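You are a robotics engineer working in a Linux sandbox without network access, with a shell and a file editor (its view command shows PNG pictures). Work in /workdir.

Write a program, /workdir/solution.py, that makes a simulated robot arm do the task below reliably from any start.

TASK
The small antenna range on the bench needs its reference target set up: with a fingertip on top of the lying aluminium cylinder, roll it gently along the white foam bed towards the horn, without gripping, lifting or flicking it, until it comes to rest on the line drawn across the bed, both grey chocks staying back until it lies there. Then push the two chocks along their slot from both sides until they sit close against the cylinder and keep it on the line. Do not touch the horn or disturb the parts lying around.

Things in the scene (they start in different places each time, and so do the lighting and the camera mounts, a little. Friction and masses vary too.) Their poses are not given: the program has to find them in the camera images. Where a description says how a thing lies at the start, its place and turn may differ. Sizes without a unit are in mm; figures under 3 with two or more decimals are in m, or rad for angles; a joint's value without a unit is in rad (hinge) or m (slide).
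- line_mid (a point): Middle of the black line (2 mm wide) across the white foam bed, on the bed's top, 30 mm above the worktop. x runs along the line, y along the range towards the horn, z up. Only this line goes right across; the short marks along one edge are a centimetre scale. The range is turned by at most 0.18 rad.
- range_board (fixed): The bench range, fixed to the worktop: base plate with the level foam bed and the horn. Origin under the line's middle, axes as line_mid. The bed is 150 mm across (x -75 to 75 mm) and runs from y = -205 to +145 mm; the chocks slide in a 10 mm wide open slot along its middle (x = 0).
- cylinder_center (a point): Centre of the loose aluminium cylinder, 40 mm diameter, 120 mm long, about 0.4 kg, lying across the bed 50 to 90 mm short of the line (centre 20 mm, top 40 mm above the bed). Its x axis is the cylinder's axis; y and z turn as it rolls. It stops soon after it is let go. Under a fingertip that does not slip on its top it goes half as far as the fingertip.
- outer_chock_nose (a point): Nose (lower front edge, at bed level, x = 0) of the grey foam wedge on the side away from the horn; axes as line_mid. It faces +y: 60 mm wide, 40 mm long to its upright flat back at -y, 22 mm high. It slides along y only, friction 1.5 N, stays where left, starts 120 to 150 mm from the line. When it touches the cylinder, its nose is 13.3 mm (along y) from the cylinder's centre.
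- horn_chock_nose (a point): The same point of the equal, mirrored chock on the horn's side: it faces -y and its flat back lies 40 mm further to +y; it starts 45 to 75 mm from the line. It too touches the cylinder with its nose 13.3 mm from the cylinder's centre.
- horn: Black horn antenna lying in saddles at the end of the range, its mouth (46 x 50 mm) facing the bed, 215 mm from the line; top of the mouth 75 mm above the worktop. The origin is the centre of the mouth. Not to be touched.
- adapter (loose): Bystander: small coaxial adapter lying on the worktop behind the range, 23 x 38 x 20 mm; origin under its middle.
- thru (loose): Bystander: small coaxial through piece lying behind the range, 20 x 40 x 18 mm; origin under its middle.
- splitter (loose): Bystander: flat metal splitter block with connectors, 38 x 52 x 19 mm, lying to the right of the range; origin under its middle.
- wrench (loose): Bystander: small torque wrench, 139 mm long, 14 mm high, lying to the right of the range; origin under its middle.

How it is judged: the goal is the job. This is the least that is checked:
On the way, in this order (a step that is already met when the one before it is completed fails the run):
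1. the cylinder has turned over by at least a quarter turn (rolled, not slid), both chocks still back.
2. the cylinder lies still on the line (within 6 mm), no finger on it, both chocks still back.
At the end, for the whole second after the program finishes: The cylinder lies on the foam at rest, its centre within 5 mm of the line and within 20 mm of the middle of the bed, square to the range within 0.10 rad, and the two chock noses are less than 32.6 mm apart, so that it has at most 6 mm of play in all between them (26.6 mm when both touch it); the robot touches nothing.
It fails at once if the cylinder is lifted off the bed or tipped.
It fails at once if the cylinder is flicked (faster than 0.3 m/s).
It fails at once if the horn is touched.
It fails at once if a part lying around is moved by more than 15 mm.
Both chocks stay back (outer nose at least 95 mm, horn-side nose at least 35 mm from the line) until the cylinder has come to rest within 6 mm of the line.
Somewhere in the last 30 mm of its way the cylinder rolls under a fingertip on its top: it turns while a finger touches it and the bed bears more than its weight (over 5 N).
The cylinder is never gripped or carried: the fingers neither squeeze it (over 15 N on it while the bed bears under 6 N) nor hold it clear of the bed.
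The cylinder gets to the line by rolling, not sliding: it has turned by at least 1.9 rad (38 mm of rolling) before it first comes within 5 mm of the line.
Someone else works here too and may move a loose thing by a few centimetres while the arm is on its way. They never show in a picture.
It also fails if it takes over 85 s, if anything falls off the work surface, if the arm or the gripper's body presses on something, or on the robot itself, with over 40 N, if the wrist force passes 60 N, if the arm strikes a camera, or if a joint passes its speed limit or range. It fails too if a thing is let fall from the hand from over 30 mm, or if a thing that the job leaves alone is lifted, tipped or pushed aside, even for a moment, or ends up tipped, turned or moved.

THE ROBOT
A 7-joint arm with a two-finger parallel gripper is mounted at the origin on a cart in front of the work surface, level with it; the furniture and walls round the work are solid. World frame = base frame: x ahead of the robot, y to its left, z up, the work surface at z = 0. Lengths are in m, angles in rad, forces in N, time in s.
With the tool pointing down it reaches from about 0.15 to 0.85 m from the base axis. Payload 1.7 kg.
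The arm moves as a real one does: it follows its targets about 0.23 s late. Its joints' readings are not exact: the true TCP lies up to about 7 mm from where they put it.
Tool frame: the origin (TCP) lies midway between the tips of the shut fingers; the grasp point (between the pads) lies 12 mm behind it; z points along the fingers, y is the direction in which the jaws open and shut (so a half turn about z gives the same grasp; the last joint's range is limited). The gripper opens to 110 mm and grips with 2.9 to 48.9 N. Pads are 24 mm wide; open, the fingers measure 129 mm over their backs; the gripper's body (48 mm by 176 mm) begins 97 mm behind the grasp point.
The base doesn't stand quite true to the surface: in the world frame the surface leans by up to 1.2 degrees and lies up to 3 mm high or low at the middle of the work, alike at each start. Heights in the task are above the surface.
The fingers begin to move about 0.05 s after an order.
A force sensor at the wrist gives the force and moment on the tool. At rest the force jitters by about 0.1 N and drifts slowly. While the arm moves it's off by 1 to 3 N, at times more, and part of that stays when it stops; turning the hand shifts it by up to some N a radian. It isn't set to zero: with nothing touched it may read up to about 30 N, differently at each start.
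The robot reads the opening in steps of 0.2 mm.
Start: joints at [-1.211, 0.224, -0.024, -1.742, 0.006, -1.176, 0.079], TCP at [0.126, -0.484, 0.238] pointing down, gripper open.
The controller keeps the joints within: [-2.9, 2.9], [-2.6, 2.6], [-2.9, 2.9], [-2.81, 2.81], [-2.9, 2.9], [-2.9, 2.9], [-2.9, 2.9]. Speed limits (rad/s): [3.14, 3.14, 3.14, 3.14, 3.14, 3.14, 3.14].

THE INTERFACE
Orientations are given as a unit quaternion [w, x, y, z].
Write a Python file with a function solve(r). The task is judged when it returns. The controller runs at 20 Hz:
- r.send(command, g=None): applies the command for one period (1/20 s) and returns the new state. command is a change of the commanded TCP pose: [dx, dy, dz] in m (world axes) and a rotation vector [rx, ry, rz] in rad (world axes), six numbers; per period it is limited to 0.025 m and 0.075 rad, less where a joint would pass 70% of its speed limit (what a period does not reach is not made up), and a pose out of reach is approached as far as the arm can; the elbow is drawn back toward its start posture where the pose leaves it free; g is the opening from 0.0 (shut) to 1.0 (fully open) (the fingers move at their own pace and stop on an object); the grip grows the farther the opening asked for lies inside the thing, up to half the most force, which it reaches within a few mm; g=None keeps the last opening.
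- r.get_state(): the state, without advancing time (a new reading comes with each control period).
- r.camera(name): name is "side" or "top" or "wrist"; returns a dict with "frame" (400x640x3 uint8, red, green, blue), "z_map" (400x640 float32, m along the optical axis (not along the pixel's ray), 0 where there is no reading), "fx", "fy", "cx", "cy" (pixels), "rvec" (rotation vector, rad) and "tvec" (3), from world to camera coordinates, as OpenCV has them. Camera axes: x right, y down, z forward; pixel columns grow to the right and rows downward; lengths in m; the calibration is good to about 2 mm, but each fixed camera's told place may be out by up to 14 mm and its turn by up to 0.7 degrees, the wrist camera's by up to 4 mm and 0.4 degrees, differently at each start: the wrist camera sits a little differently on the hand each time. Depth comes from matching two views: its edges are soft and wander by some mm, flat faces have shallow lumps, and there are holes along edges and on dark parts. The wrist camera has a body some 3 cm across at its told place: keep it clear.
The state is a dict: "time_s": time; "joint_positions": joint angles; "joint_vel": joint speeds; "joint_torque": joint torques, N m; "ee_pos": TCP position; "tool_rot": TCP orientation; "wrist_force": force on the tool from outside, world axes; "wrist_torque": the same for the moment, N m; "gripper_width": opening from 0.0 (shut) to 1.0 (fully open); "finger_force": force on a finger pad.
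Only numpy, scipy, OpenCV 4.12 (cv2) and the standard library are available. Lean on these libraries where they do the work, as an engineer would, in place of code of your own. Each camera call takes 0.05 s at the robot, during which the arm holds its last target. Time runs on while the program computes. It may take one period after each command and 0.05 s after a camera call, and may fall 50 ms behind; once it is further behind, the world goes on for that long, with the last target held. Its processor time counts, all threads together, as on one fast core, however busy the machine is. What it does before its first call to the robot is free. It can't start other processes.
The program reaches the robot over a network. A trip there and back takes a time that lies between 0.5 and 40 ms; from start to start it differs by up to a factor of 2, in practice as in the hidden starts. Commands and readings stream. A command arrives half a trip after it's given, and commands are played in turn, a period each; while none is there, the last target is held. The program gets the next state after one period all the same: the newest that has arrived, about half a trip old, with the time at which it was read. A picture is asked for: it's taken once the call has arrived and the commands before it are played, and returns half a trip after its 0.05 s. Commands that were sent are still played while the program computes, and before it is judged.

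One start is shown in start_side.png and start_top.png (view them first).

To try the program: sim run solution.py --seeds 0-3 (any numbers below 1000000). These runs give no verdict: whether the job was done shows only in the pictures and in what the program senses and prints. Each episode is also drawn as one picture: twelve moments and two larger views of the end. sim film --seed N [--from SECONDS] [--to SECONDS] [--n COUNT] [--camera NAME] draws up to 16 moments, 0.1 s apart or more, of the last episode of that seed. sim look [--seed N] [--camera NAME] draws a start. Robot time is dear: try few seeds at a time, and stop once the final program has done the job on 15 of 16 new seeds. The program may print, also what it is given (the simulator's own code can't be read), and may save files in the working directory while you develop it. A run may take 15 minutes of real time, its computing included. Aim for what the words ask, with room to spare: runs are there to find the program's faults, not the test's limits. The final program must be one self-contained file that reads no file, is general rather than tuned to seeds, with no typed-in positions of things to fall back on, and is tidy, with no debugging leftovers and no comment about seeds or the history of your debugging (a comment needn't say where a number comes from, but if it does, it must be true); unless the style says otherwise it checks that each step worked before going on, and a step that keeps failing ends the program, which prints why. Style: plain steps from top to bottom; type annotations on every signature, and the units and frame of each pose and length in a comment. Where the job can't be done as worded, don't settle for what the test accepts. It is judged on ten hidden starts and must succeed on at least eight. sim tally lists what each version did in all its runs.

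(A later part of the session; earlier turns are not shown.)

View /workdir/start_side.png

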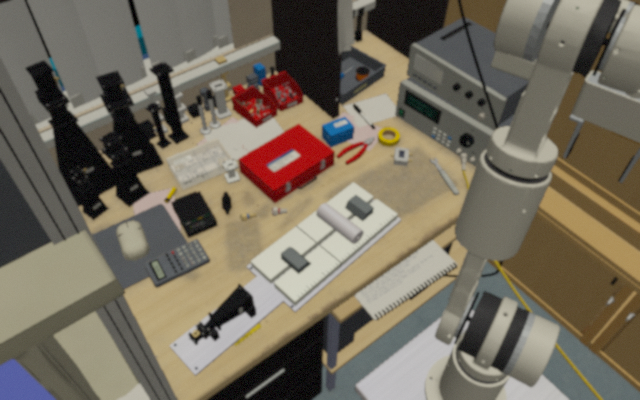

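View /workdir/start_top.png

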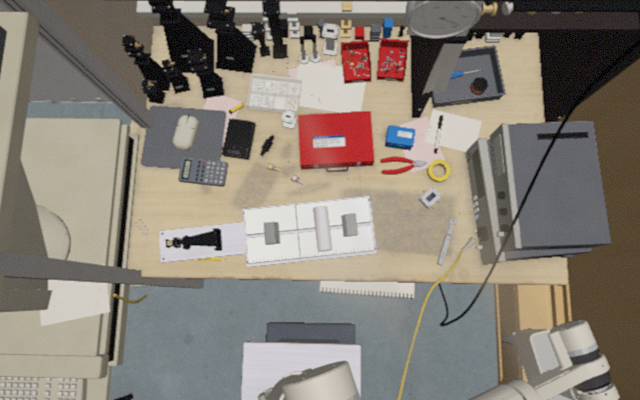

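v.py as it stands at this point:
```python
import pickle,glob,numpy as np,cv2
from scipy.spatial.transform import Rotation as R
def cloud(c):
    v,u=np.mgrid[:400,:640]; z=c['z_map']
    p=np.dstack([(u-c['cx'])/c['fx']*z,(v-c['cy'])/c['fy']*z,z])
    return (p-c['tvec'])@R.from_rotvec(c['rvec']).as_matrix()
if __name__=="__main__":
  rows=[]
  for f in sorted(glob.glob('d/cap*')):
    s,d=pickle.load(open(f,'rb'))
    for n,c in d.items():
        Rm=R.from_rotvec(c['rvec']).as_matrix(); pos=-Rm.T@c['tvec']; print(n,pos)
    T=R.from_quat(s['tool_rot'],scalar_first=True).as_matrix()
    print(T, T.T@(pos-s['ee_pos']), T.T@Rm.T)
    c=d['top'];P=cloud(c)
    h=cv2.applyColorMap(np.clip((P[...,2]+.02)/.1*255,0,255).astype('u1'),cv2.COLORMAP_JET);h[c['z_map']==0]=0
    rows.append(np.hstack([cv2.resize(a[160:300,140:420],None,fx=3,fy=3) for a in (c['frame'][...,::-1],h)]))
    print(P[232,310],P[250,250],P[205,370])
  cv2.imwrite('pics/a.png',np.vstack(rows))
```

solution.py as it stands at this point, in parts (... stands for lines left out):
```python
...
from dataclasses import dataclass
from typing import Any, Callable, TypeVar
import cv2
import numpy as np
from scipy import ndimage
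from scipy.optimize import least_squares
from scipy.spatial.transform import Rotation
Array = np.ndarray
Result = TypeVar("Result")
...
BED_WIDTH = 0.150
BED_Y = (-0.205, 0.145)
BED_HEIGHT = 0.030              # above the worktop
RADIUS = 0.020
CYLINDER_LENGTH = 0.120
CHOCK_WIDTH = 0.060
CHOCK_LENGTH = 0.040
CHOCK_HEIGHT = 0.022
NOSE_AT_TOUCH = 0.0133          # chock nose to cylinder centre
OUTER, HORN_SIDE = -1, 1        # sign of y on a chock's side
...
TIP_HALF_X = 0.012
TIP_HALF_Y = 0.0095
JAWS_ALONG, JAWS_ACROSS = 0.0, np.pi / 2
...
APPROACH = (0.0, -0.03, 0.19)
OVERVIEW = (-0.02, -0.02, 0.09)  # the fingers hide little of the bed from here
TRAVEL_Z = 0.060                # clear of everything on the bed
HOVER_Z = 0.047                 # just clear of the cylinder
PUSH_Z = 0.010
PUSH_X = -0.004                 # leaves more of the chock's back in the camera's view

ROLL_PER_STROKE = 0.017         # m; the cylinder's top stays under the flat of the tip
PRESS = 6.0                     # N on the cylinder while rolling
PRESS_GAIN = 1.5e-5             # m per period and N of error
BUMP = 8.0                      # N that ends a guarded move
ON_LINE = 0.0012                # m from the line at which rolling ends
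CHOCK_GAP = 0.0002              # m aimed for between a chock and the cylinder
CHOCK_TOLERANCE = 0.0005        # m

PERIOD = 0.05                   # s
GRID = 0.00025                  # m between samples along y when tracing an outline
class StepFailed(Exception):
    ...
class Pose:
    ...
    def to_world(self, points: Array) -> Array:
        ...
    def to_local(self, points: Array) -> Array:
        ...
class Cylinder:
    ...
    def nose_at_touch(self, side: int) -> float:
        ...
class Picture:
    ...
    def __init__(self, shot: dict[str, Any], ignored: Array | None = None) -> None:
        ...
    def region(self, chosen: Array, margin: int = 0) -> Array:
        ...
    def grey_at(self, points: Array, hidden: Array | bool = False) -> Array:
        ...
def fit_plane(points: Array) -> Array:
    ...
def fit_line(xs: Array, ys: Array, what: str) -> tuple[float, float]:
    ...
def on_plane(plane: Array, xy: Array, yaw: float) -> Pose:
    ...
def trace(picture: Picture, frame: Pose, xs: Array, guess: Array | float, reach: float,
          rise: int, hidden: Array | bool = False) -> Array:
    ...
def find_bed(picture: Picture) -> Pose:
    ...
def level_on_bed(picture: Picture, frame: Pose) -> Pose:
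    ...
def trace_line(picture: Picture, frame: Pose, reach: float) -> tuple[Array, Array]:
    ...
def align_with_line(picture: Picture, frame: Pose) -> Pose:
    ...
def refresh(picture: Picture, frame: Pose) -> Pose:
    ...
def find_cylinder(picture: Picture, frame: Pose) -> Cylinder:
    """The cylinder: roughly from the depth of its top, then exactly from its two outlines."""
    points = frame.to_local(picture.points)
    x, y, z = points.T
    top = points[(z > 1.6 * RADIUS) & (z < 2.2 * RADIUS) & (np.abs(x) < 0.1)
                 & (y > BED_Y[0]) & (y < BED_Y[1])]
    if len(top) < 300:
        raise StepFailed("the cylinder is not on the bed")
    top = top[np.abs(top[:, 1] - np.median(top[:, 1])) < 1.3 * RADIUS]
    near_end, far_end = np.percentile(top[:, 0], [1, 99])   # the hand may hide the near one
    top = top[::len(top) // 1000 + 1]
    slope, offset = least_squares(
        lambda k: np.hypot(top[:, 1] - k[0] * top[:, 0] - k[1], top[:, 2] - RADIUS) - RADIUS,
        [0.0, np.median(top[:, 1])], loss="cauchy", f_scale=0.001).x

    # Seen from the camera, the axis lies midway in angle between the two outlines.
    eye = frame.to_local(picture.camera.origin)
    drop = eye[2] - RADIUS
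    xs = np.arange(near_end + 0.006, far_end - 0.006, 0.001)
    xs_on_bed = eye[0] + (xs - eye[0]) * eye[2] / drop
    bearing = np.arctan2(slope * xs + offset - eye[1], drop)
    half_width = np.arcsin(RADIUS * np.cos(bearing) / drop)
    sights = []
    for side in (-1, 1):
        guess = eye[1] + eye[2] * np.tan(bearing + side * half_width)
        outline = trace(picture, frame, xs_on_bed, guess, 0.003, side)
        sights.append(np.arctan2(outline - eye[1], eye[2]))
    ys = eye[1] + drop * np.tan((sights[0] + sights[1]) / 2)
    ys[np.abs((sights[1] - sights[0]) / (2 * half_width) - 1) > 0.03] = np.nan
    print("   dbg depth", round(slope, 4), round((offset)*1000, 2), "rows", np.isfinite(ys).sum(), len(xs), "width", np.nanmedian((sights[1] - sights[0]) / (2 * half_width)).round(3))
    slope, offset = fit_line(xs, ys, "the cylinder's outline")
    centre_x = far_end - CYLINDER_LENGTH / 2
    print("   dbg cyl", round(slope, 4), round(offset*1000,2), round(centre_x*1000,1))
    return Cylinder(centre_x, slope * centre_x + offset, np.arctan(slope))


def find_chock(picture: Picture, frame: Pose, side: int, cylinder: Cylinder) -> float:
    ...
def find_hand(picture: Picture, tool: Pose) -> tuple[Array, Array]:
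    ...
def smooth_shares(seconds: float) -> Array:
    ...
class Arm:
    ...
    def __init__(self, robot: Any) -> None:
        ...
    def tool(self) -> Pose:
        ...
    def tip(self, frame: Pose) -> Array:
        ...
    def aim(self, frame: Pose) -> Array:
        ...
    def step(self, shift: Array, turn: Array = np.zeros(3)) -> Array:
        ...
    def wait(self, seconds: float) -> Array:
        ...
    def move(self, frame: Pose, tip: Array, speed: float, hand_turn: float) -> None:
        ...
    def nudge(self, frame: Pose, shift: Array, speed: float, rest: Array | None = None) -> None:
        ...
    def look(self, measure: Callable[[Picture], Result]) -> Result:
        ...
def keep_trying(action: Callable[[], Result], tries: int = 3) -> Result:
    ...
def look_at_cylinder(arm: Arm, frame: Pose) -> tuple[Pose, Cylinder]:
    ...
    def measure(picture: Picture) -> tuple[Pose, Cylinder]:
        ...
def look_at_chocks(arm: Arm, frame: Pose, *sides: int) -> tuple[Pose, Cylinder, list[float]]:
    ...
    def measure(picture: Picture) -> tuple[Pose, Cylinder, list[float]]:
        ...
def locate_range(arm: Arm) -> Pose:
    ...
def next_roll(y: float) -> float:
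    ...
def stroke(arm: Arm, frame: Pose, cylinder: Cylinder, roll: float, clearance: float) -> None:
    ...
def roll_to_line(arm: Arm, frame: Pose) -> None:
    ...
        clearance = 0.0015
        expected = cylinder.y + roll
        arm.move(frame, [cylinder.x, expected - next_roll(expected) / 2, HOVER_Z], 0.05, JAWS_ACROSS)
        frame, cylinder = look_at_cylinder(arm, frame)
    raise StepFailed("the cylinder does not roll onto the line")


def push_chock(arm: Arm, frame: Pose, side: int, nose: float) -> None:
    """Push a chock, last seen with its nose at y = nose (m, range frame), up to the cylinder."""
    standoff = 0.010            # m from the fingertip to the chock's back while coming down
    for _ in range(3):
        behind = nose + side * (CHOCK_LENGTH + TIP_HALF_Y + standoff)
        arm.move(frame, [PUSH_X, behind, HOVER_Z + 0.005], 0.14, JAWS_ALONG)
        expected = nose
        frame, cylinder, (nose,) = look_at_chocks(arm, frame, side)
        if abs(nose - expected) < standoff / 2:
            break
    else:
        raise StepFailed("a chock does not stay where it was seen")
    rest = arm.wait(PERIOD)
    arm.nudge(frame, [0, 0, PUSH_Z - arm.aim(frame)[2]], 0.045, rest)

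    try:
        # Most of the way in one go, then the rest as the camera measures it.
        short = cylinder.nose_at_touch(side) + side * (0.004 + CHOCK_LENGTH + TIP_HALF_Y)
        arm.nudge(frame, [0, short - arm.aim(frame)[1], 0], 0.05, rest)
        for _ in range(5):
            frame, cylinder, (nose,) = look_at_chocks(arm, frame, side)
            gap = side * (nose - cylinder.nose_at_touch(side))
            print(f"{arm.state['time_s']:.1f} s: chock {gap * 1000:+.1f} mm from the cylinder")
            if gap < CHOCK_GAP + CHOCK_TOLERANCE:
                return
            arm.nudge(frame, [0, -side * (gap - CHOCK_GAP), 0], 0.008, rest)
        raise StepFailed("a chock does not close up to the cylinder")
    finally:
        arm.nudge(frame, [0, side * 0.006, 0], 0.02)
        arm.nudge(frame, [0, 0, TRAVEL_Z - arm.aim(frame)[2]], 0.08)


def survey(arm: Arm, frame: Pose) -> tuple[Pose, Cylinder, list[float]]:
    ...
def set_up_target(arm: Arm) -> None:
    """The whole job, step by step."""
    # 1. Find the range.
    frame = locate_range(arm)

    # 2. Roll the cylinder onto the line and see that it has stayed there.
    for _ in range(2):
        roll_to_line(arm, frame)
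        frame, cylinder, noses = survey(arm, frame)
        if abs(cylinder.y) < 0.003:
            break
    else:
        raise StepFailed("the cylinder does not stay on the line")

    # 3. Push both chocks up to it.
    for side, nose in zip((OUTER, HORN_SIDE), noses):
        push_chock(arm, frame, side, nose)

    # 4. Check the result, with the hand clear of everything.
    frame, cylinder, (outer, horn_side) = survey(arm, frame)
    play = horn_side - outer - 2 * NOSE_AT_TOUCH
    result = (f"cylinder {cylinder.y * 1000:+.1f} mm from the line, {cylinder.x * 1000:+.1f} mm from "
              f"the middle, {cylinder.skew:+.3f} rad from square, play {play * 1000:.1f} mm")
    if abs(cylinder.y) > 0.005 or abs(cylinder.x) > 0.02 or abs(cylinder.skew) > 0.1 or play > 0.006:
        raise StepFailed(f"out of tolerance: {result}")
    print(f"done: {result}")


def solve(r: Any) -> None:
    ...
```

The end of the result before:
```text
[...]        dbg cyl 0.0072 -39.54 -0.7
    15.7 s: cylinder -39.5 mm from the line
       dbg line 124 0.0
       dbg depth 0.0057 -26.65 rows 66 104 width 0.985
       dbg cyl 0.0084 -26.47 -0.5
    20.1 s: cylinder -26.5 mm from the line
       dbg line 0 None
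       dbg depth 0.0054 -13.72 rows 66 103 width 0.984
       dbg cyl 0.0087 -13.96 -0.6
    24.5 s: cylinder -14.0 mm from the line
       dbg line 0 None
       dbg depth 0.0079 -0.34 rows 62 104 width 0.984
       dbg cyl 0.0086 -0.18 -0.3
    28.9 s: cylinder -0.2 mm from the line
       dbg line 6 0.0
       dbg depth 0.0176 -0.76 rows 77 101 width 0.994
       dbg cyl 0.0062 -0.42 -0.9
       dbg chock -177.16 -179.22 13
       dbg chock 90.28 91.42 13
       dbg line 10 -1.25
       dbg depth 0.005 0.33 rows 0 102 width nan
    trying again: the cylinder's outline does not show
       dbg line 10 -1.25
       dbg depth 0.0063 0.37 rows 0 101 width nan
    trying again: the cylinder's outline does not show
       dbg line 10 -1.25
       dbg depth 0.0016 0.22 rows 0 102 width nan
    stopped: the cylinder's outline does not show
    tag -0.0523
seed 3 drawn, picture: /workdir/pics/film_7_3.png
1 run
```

```bash
cd /workdir; cat > v4.py <<'E'
from v import *
import sys
pics,log=pickle.load(open('d/run%s.pkl'%sys.argv[1],'rb'))
idx=[int(a) for a in sys.argv[2:]]
print(len(pics),[round(s['time_s'],1) for n,s,c in pics])
ims=[pics[i][2]['frame'][...,::-1] for i in idx]
cv2.imwrite('pics/a.png',cv2.resize(np.vstack([np.hstack(ims[i:i+2]) for i in range(0,len(ims),2)]),None,fx=1.4,fy=1.4,interpolation=cv2.INTER_CUBIC))
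np.set_printoptions(precision=1,suppress=True,linewidth=200)
m=(log[:,0]>9)&(log[:,0]<29);print(log[m,9][::2]-log[m,9][0])
E
python3 v4.py -0.0523 5 9 10 11
```

View /workdir/pics/a.png

```text
14 [0.1, 4.0, 4.5, 5.1, 7.6, 8.2, 15.8, 20.1, 24.6, 29.0, 31.5, 33.4, 33.5, 33.6]
[ 0.  -0.   0.   0.2  0.2  0.2  0.2  0.2  0.1  0.2  0.2  0.2  0.4  0.1  0.1  0.1 -0.1 -0.2  0.3  0.2  0.2  0.1  0.3 -0.   0.1  0.1 -0.   0.2 -0.   0.1  0.   0.1  0.2  0.1  0.1  0.1  0.2  3.   3.8
  6.1  6.9  7.3  7.4  7.7  8.1  7.8  8.3  8.7  8.7  7.8  7.9  7.3  7.1  6.8  6.8  6.3  6.4  4.9  0.1 -0.2 -0.2  0.2  0.2  0.2  0.2  0.   0.2 -0.   0.   0.1 -0.1  0.2  0.4  0.1  0.2  0.2  0.1  0.1
 -0.   0.2  0.3  2.9  5.2  7.5  8.2  8.3  8.3  6.5  6.9  8.1  8.5  7.4  7.3  8.2  7.7  7.   6.8  6.5  6.4  6.6  6.2  3.1 -0.   0.1  0.   0.2  0.5  0.3  0.1  0.3  0.3  0.1  0.2  0.3  0.4  0.   0.1
  0.2  0.3  0.   0.3  0.3  0.   0.3  1.5  3.7  6.   7.2  7.8  7.8  7.8  8.   9.1  9.9  9.2  9.2  9.2  8.3  8.7  7.4  7.3  6.6  6.5  6.4  6.   3.1 -0.1  0.1  0.5  0.3  0.1  0.3 -0.2  0.3  0.1  0.2
  0.1  0.3  0.5  0.2  0.3  0.3  0.2  0.4  0.2  0.2  0.3  0.5  3.1  4.2  6.1  7.   7.5  7.5  7.6  8.3  9.3  9.1 10.2  9.8  9.4  9.   8.3  7.7  7.3  7.2  6.8  6.7  6.2  3.3 -0.4 -0.   0.2  0.1 -0.2
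  0.1  0.1 -0. ]
```

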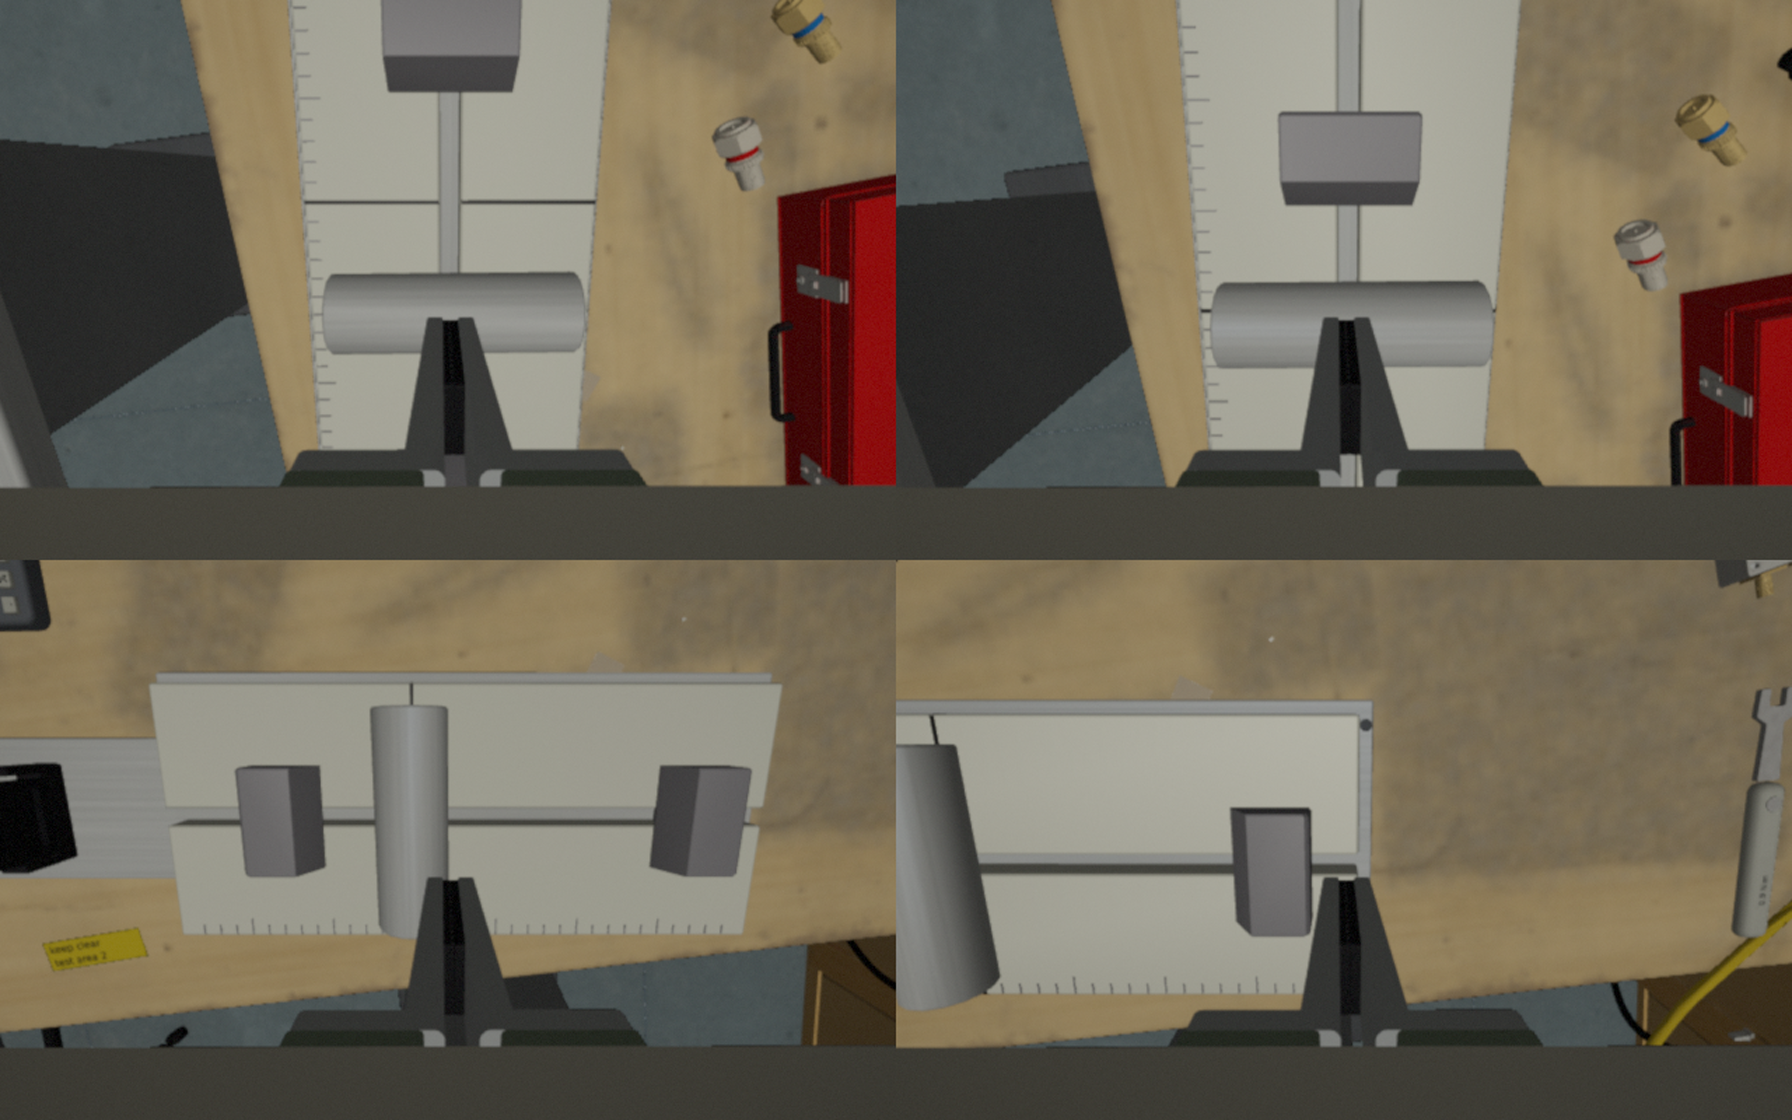

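```bash
cd /workdir; python3 - <<'E'
s=open('solution.py').read()
def rep(a,b):
    global s
    assert s.count(a)==1,a
    s=s.replace(a,b)
rep('''    slope, offset = fit_line(xs, ys, "the cylinder's outline")
''','''    if np.isfinite(ys).sum() >= 20:     # in flat light the depth has to do
        slope, offset = fit_line(xs, ys, "the cylinder's outline")
''')
rep('''def push_chock(arm: Arm, frame: Pose, side: int, nose: float) -> None:''','''def push_chock(arm: Arm, frame: Pose, side: int, nose: float, cylinder: Cylinder) -> None:''')
rep('''        frame, cylinder, (nose,) = look_at_chocks(arm, frame, side)
        if abs(nose''','''        nose = arm.look(lambda picture: find_chock(picture, level_on_bed(picture, frame), side, cylinder))
        if abs(nose''')
rep("push_chock(arm, frame, side, nose)","push_chock(arm, frame, side, nose, cylinder)")
rep("PRESS = 6.0 ","PRESS = 5.0 ")
open('solution.py','w').write(s)
E
cat solution.py wrap.py > t.py; sim run t.py --seeds 3-5
```

```text
seed 3: ran (48.82 s, 0.06 s of it while the program computed)
  peaks (forces smoothed over 0.04 s; joint_speed as a share of its limit): {'wrist_N': 9.18, 'joint_speed': 0.4}
  printed:
       dbg line 125 0.0
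       dbg depth 0.0008 -52.09 rows 79 101 width 0.988
       dbg cyl 0.0075 -52.5 0.1
       dbg line 124 0.0
       dbg depth 0.0065 -52.68 rows 64 104 width 0.989
       dbg cyl 0.0079 -52.85 -0.4
    8.1 s: cylinder -52.9 mm from the line
       dbg line 124 0.25
       dbg depth 0.0068 -39.5 rows 67 104 width 0.994
       dbg cyl 0.0074 -39.6 -0.5
    15.7 s: cylinder -39.6 mm from the line
       dbg line 124 0.0
       dbg depth 0.0067 -26.65 rows 66 104 width 0.984
       dbg cyl 0.0085 -26.49 -0.6
    20.1 s: cylinder -26.5 mm from the line
       dbg line 0 None
       dbg depth 0.0043 -13.81 rows 67 104 width 0.988
       dbg cyl 0.0078 -14.11 -0.5
    24.5 s: cylinder -14.1 mm from the line
       dbg line 0 None
       dbg depth 0.0086 -0.27 rows 62 104 width 0.984
       dbg cyl 0.0086 -0.18 -0.1
    28.9 s: cylinder -0.2 mm from the line
       dbg line 6 0.0
       dbg depth 0.0183 -0.7 rows 77 101 width 0.994
       dbg cyl 0.0061 -0.39 -0.9
       dbg chock -177.36 -179.19 13
       dbg chock 90.26 91.41 13
       dbg chock -180.31 -181.56 13
       dbg line 9 -0.25
       dbg depth 0.0093 -0.18 rows 85 91 width 0.991
       dbg cyl 0.0093 -0.38 -0.8
       dbg chock -56.09 -57.84 13
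    37.6 s: chock +3.9 mm from the cylinder
       dbg line 9 0.0
       dbg depth 0.0133 -0.37 rows 47 91 width 0.994
       dbg cyl 0.0089 -0.4 -0.8
       dbg chock -52.59 -54.34 13
    38.6 s: chock +0.4 mm from the cylinder
       dbg chock 92.14 92.89 13
       dbg line 8 0.5
       dbg depth 0.0016 -0.18 rows 28 91 width 0.991
       dbg cyl 0.0086 -0.31 0.5
       dbg chock 55.48 56.48 13
    43.9 s: chock +3.2 mm from the cylinder
       dbg line 8 0.0
       dbg depth 0.0062 -0.34 rows 24 88 width 0.985
       dbg cyl 0.0075 -0.22 0.6
       dbg chock 52.2 53.2 13
    44.9 s: chock -0.1 mm from the cylinder
       dbg line 5 0.0
       dbg depth 0.0126 -0.48 rows 22 101 width 1.0
       dbg cyl 0.003 -0.23 -0.9
       dbg chock -51.72 -53.78 13
       dbg chock 50.8 52.18 13
    done: cylinder -0.2 mm from the line, -0.9 mm from the middle, +0.003 rad from square, play -0.6 mm
    tag -0.0523
seed 4: ran (51.62 s, 0.1 s of it while the program computed)
  peaks (forces smoothed over 0.04 s; joint_speed as a share of its limit): {'wrist_N': 13.75, 'joint_speed': 0.4}
  printed:
       dbg line 103 0.0
       dbg depth -0.0192 -75.02 rows 101 104 width 0.999
       dbg cyl -0.0192 -75.49 0.5
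       dbg line 125 0.0
       dbg depth -0.0199 -75.22 rows 63 104 width 0.999
       dbg cyl -0.0195 -75.77 -0.8
    7.9 s: cylinder -75.8 mm from the line
       dbg line 125 0.0
       dbg depth -0.0209 -59.87 rows 67 104 width 0.999
       dbg cyl -0.0194 -60.38 0.3
    13.4 s: cylinder -60.4 mm from the line
       dbg line 124 -0.25
       dbg depth -0.0211 -44.58 rows 67 104 width 0.999
       dbg cyl -0.0191 -44.9 0.9
    18.1 s: cylinder -44.9 mm from the line
       dbg line 125 0.0
       dbg depth -0.0207 -29.73 rows 66 104 width 1.005
       dbg cyl -0.0191 -30.12 1.4
    22.7 s: cylinder -30.1 mm from the line
       dbg line 0 None
       dbg depth -0.018 -15.06 rows 66 105 width 1.01
       dbg cyl -0.0163 -15.14 1.9
    27.4 s: cylinder -15.2 mm from the line
       dbg line 0 None
       dbg depth -0.0166 0.14 rows 63 104 width 1.0
       dbg cyl -0.0193 0.05 2.1
    31.8 s: cylinder +0.0 mm from the line
       dbg line 2 -0.25
       dbg depth -0.0165 -0.08 rows 78 103 width 1.0
       dbg cyl -0.0193 0.06 2.3
       dbg chock -162.81 -163.96 13
       dbg chock 96.72 98.1 13
       dbg chock -162.73 -164.23 13
       dbg line 6 0.25
       dbg depth -0.0206 0.12 rows 80 89 width 1.0
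       dbg cyl -0.0187 0.09 1.7
       dbg chock -56.89 -58.14 13
    40.1 s: chock +4.4 mm from the cylinder
       dbg line 6 0.0
       dbg depth -0.0183 0.05 rows 48 90 width 1.0
       dbg cyl -0.0181 0.03 2.1
       dbg chock -52.93 -54.18 13
    41.2 s: chock +0.4 mm from the cylinder
       dbg chock 97.83 98.58 13
       dbg line 4 0.0
       dbg depth -0.0207 0.31 rows 25 89 width 1.005
       dbg cyl -0.018 0.06 3.7
       dbg chock 56.63 57.38 13
    46.7 s: chock +3.5 mm from the cylinder
       dbg line 4 -0.25
       dbg depth -0.0179 0.44 rows 23 87 width 0.999
       dbg cyl -0.0179 0.22 3.4
       dbg chock 53.32 54.07 13
    47.7 s: chock +0.0 mm from the cylinder
       dbg line 1 -0.25
       dbg depth -0.0163 0.12 rows 25 104 width 0.994
       dbg cyl -0.0163 0.0 2.5
       dbg chock -52.03 -53.87 13
       dbg chock 51.44 53.28 13
    done: cylinder -0.0 mm from the line, +2.5 mm from the middle, -0.016 rad from square, play 0.5 mm
    tag -0.0140
seed 5: ran (52.37 s, 0.06 s of it while the program computed)
  peaks (forces smoothed over 0.04 s; joint_speed as a share of its limit): {'wrist_N': 13.72, 'joint_speed': 0.4}
  printed:
       dbg line 103 0.0
       dbg depth 0.0264 -73.02 rows 98 103 width 0.994
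       dbg cyl 0.0264 -73.37 -1.7
       dbg line 124 0.0
       dbg depth 0.0253 -73.06 rows 65 104 width 0.993
       dbg cyl 0.0266 -73.58 -3.0
    8.2 s: cylinder -73.7 mm from the line
       dbg line 124 0.0
       dbg depth 0.0281 -58.35 rows 67 105 width 0.994
       dbg cyl 0.0263 -58.62 -1.8
    14.4 s: cylinder -58.7 mm from the line
       dbg line 124 0.0
       dbg depth 0.029 -43.46 rows 67 105 width 0.999
       dbg cyl 0.0264 -43.81 -2.5
    19.0 s: cylinder -43.9 mm from the line
       dbg line 125 0.25
       dbg depth 0.0271 -29.42 rows 66 104 width 0.999
       dbg cyl 0.027 -29.65 -3.3
    23.5 s: cylinder -29.7 mm from the line
       dbg line 1 0.0
       dbg depth 0.0287 -15.32 rows 65 104 width 0.995
       dbg cyl 0.0233 -15.18 -3.4
    28.1 s: cylinder -15.3 mm from the line
       dbg line 0 None
       dbg depth 0.0242 -0.12 rows 63 105 width 0.994
       dbg cyl 0.0268 -0.57 -3.6
    32.6 s: cylinder -0.7 mm from the line
       dbg line 7 0.0
       dbg depth 0.0346 -0.59 rows 74 103 width 0.994
       dbg cyl 0.0256 -0.54 -2.6
       dbg chock -159.77 -161.37 13
       dbg chock 103.03 104.41 13
       dbg chock -161.33 -162.58 13
       dbg line 11 0.5
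       dbg depth 0.0273 -0.33 rows 74 83 width 0.991
       dbg cyl 0.0273 -0.53 -2.5
       dbg chock -57.61 -59.36 13
    40.7 s: chock +4.7 mm from the cylinder
       dbg line 11 0.0
       dbg depth 0.032 -0.43 rows 40 83 width 0.996
       dbg cyl 0.0276 -0.59 -2.6
       dbg chock -53.36 -55.11 13
    41.9 s: chock +0.4 mm from the cylinder
       dbg chock 104.34 105.59 13
       dbg line 10 0.5
       dbg depth 0.0181 -0.08 rows 20 83 width 0.99
       dbg cyl 0.0267 -0.52 -1.8
       dbg chock 55.52 56.27 13
    47.5 s: chock +2.7 mm from the cylinder
       dbg line 10 0.13
       dbg depth 0.0219 -0.19 rows 19 83 width 0.989
       dbg cyl 0.0219 -0.19 -1.7
       dbg chock 52.88 53.63 13
    48.4 s: chock -0.1 mm from the cylinder
       dbg line 7 0.0
       dbg depth 0.0302 -0.59 rows 19 103 width 0.994
       dbg cyl 0.0302 -0.59 -2.2
       dbg chock -51.97 -54.27 13
       dbg chock 51.98 52.9 13
    done: cylinder -0.7 mm from the line, -2.2 mm from the middle, +0.030 rad from square, play 0.6 mm
    tag -0.0331
seed 3 drawn, picture: /workdir/pics/film_10_3.png
seed 4 drawn, picture: /workdir/pics/film_10_4.png
seed 5 drawn, picture: /workdir/pics/film_10_5.png
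3 run
```

View /workdir/pics/film_10_4.png

```bash
cd /workdir; cat > v5.py <<'E'
from v import *
np.set_printoptions(precision=1,suppress=True,linewidth=220)
ims=[]
for tag in ('-0.0523','-0.0140','-0.0331'):
    pics,log=pickle.load(open('d/run%s.pkl'%tag,'rb'))
    ims.append(np.hstack([cv2.resize(pics[i][2]['frame'][90:290,200:420,::-1],None,fx=2.5,fy=2.5,interpolation=cv2.INTER_CUBIC) for i in (-5,-2,-1)]))
    m=(log[:,0]>9)&(log[:,0]<33);f=log[m,9]-log[m,9][0];print(f[f>1][::2])
    m=(log[:,0]>36);f=log[m,7:]-log[m,7:][0];print(np.linalg.norm(f,axis=1)[::3])
cv2.imwrite('pics/a.png',np.vstack(ims))
E
python3 v5.py
```

View /workdir/pics/a.png

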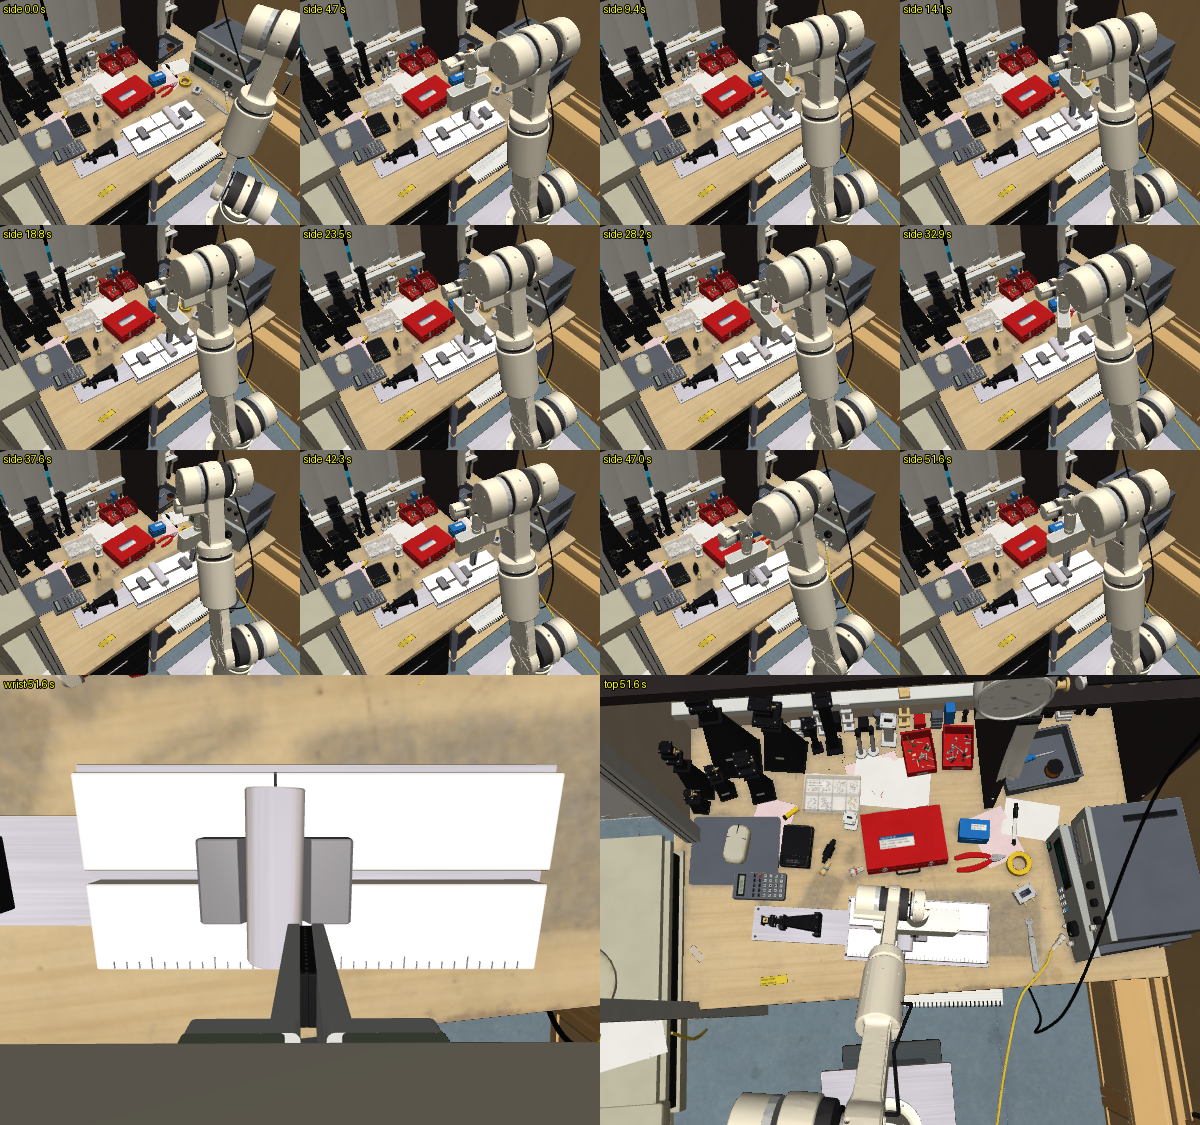

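```text
[1.9 2.3 5.3 6.4 6.7 6.9 6.8 7.3 7.2 6.9 7.7 7.9 7.1 6.6 6.6 6.  5.7 5.8 5.7 5.5 5.1 1.2 2.9 5.5 7.2 7.9 4.7 6.1 6.2 7.  7.8 8.3 7.5 6.1 7.2 6.8 6.2 6.  5.5 5.5 5.5 5.6 4.3 1.5 3.6 6.  7.1 7.5 7.4 7.4 7.6 8.7 9.1 8.4
 7.2 7.5 6.7 7.1 6.  5.9 5.4 5.4 5.3 5.  1.4 2.9 5.5 6.1 6.8 7.1 7.  6.9 7.4 8.3 8.2 9.2 8.7 8.3 7.9 7.3 6.7 6.3 6.2 5.8 5.6 5.3 2.  1.1]
[0.  0.7 0.6 1.5 1.2 1.7 2.4 2.2 2.1 2.4 2.4 2.2 2.3 2.4 2.4 2.1 2.2 2.1 2.2 2.  1.8 1.6 2.2 2.  2.3 1.8 1.5 1.9 2.  2.7 2.  2.7 2.3 2.5 1.8 1.6 1.9 1.8 2.2 2.2 1.5 2.6 1.7 2.2 2.1 2.4 3.8 3.7 3.5 3.4 3.8 3.6 3.5 3.6
 3.8 3.6 3.5 3.6 3.7 1.9 2.1 2.2 2.  1.9 2.6 2.5 2.8 3.  1.5 1.7 2.3 2.1 1.7 2. ]
[ 1.   2.3  4.1  5.8  6.4  6.5  6.4  6.6  6.9  7.9  8.9 10.3 10.3  9.2  8.5  7.9  7.3  7.2  6.9  6.1  5.6  4.3  3.8  1.3  3.   4.6  6.   6.7  6.7  6.7  7.2  9.8 12.8 12.8 11.4 10.1  9.2  8.1  7.5  7.3  6.3  6.2  6.2
  6.3  6.6  5.   1.1  2.5  4.4  6.1  6.6  6.7  6.6  7.4  9.1 12.1 12.9 11.7 10.3  9.2  7.9  7.   6.6  6.2  6.3  5.8  5.7  5.9  5.7  1.6  1.9  3.7  5.7  6.6  6.8  6.9  6.9  7.7  9.  11.7 12.4 11.1 10.7  9.5  8.6  7.6
  7.2  6.6  6.5  6.   6.   5.7  4.4  1.4  3.2  5.1  6.4  6.7  6.7  6.8  7.3  8.5 11.3 13.5 13.3 12.3 11.1 10.2  8.7  7.4  6.9  6.5  5.9  5.9  5.8  4.3]
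[0.  0.4 0.1 0.3 0.5 0.4 0.7 0.5 0.9 0.4 0.6 0.3 0.9 2.6 2.5 2.7 2.2 3.5 2.8 2.6 2.8 1.7 2.6 2.5 2.3 2.  2.  2.1 1.8 1.9 1.9 1.8 2.  1.8 1.9 0.3 0.5 0.5 0.5 0.8 0.3 0.7 0.4 1.  1.4 1.3 0.8 1.5 0.9 0.4 0.6 0.6 0.1 0.5
 0.4 0.3 0.4 0.5 0.5 0.4 0.3 0.3 0.3 2.3 1.9 2.  2.2 2.2 2.3 2.4 2.1 2.2 2.4 2.2 2.3 2.4 2.5 1.7 0.5 0.5 0.6 0.5 1.3 0.6 0.3 0.9 0.6 1.  0.8 0.2 0.5 0.4 0.1]
[ 1.4  3.1  5.1  6.2  6.5  6.5  6.6  6.7  7.2  8.4 10.1 10.1  8.4  7.8  7.3  7.1  6.4  5.8  5.6  4.8  4.1  3.   1.2  2.9  4.6  6.2  6.5  6.6  6.6  6.9  9.4 12.9 13.2 12.4 10.5  8.9  7.9  6.8  5.3  5.1  4.1  3.3  2.4
  2.4  1.2  2.8  4.7  6.3  6.7  6.7  6.8  7.4  9.2 11.6 13.7 12.3 11.2  9.8  8.8  7.7  6.7  6.   6.1  5.7  5.6  5.7  4.3  2.   3.9  6.2  6.7  6.9  6.9  6.8  7.   8.5 10.6 12.9 12.4 11.4  9.8  8.7  7.5  6.9  6.4  6.3
  6.2  5.8  5.7  4.2  2.1  4.   5.7  6.6  6.7  6.7  6.7  7.4  8.7 11.  14.1 12.8 12.2 10.5  9.8  8.9  7.8  7.4  6.5  6.2  6.   5.5]
[0.  1.8 1.5 1.2 1.7 1.5 1.4 1.3 1.6 2.2 1.6 1.8 1.4 1.4 1.5 1.3 1.6 3.1 3.1 3.5 3.6 2.8 3.1 2.5 2.2 2.5 3.  2.5 3.1 2.9 3.  3.  2.7 2.7 2.7 2.4 2.9 2.6 2.5 2.4 1.5 1.4 1.8 1.  1.5 1.5 1.8 1.8 2.  1.6 1.1 1.4 1.3 2.3
 1.8 1.5 1.6 1.5 1.5 1.4 1.3 0.9 1.1 2.1 1.5 1.4 1.2 1.3 2.1 1.7 1.6 1.7 2.  2.1 2.1 2.1 1.8 2.2 2.3 2.3 2.1 2.1 1.3 1.5 1.4 0.4 1.2 1.5 1.3 1.9 1.  1.2 2.3 1.4 1.8 1.8 1.2 1.2]
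```

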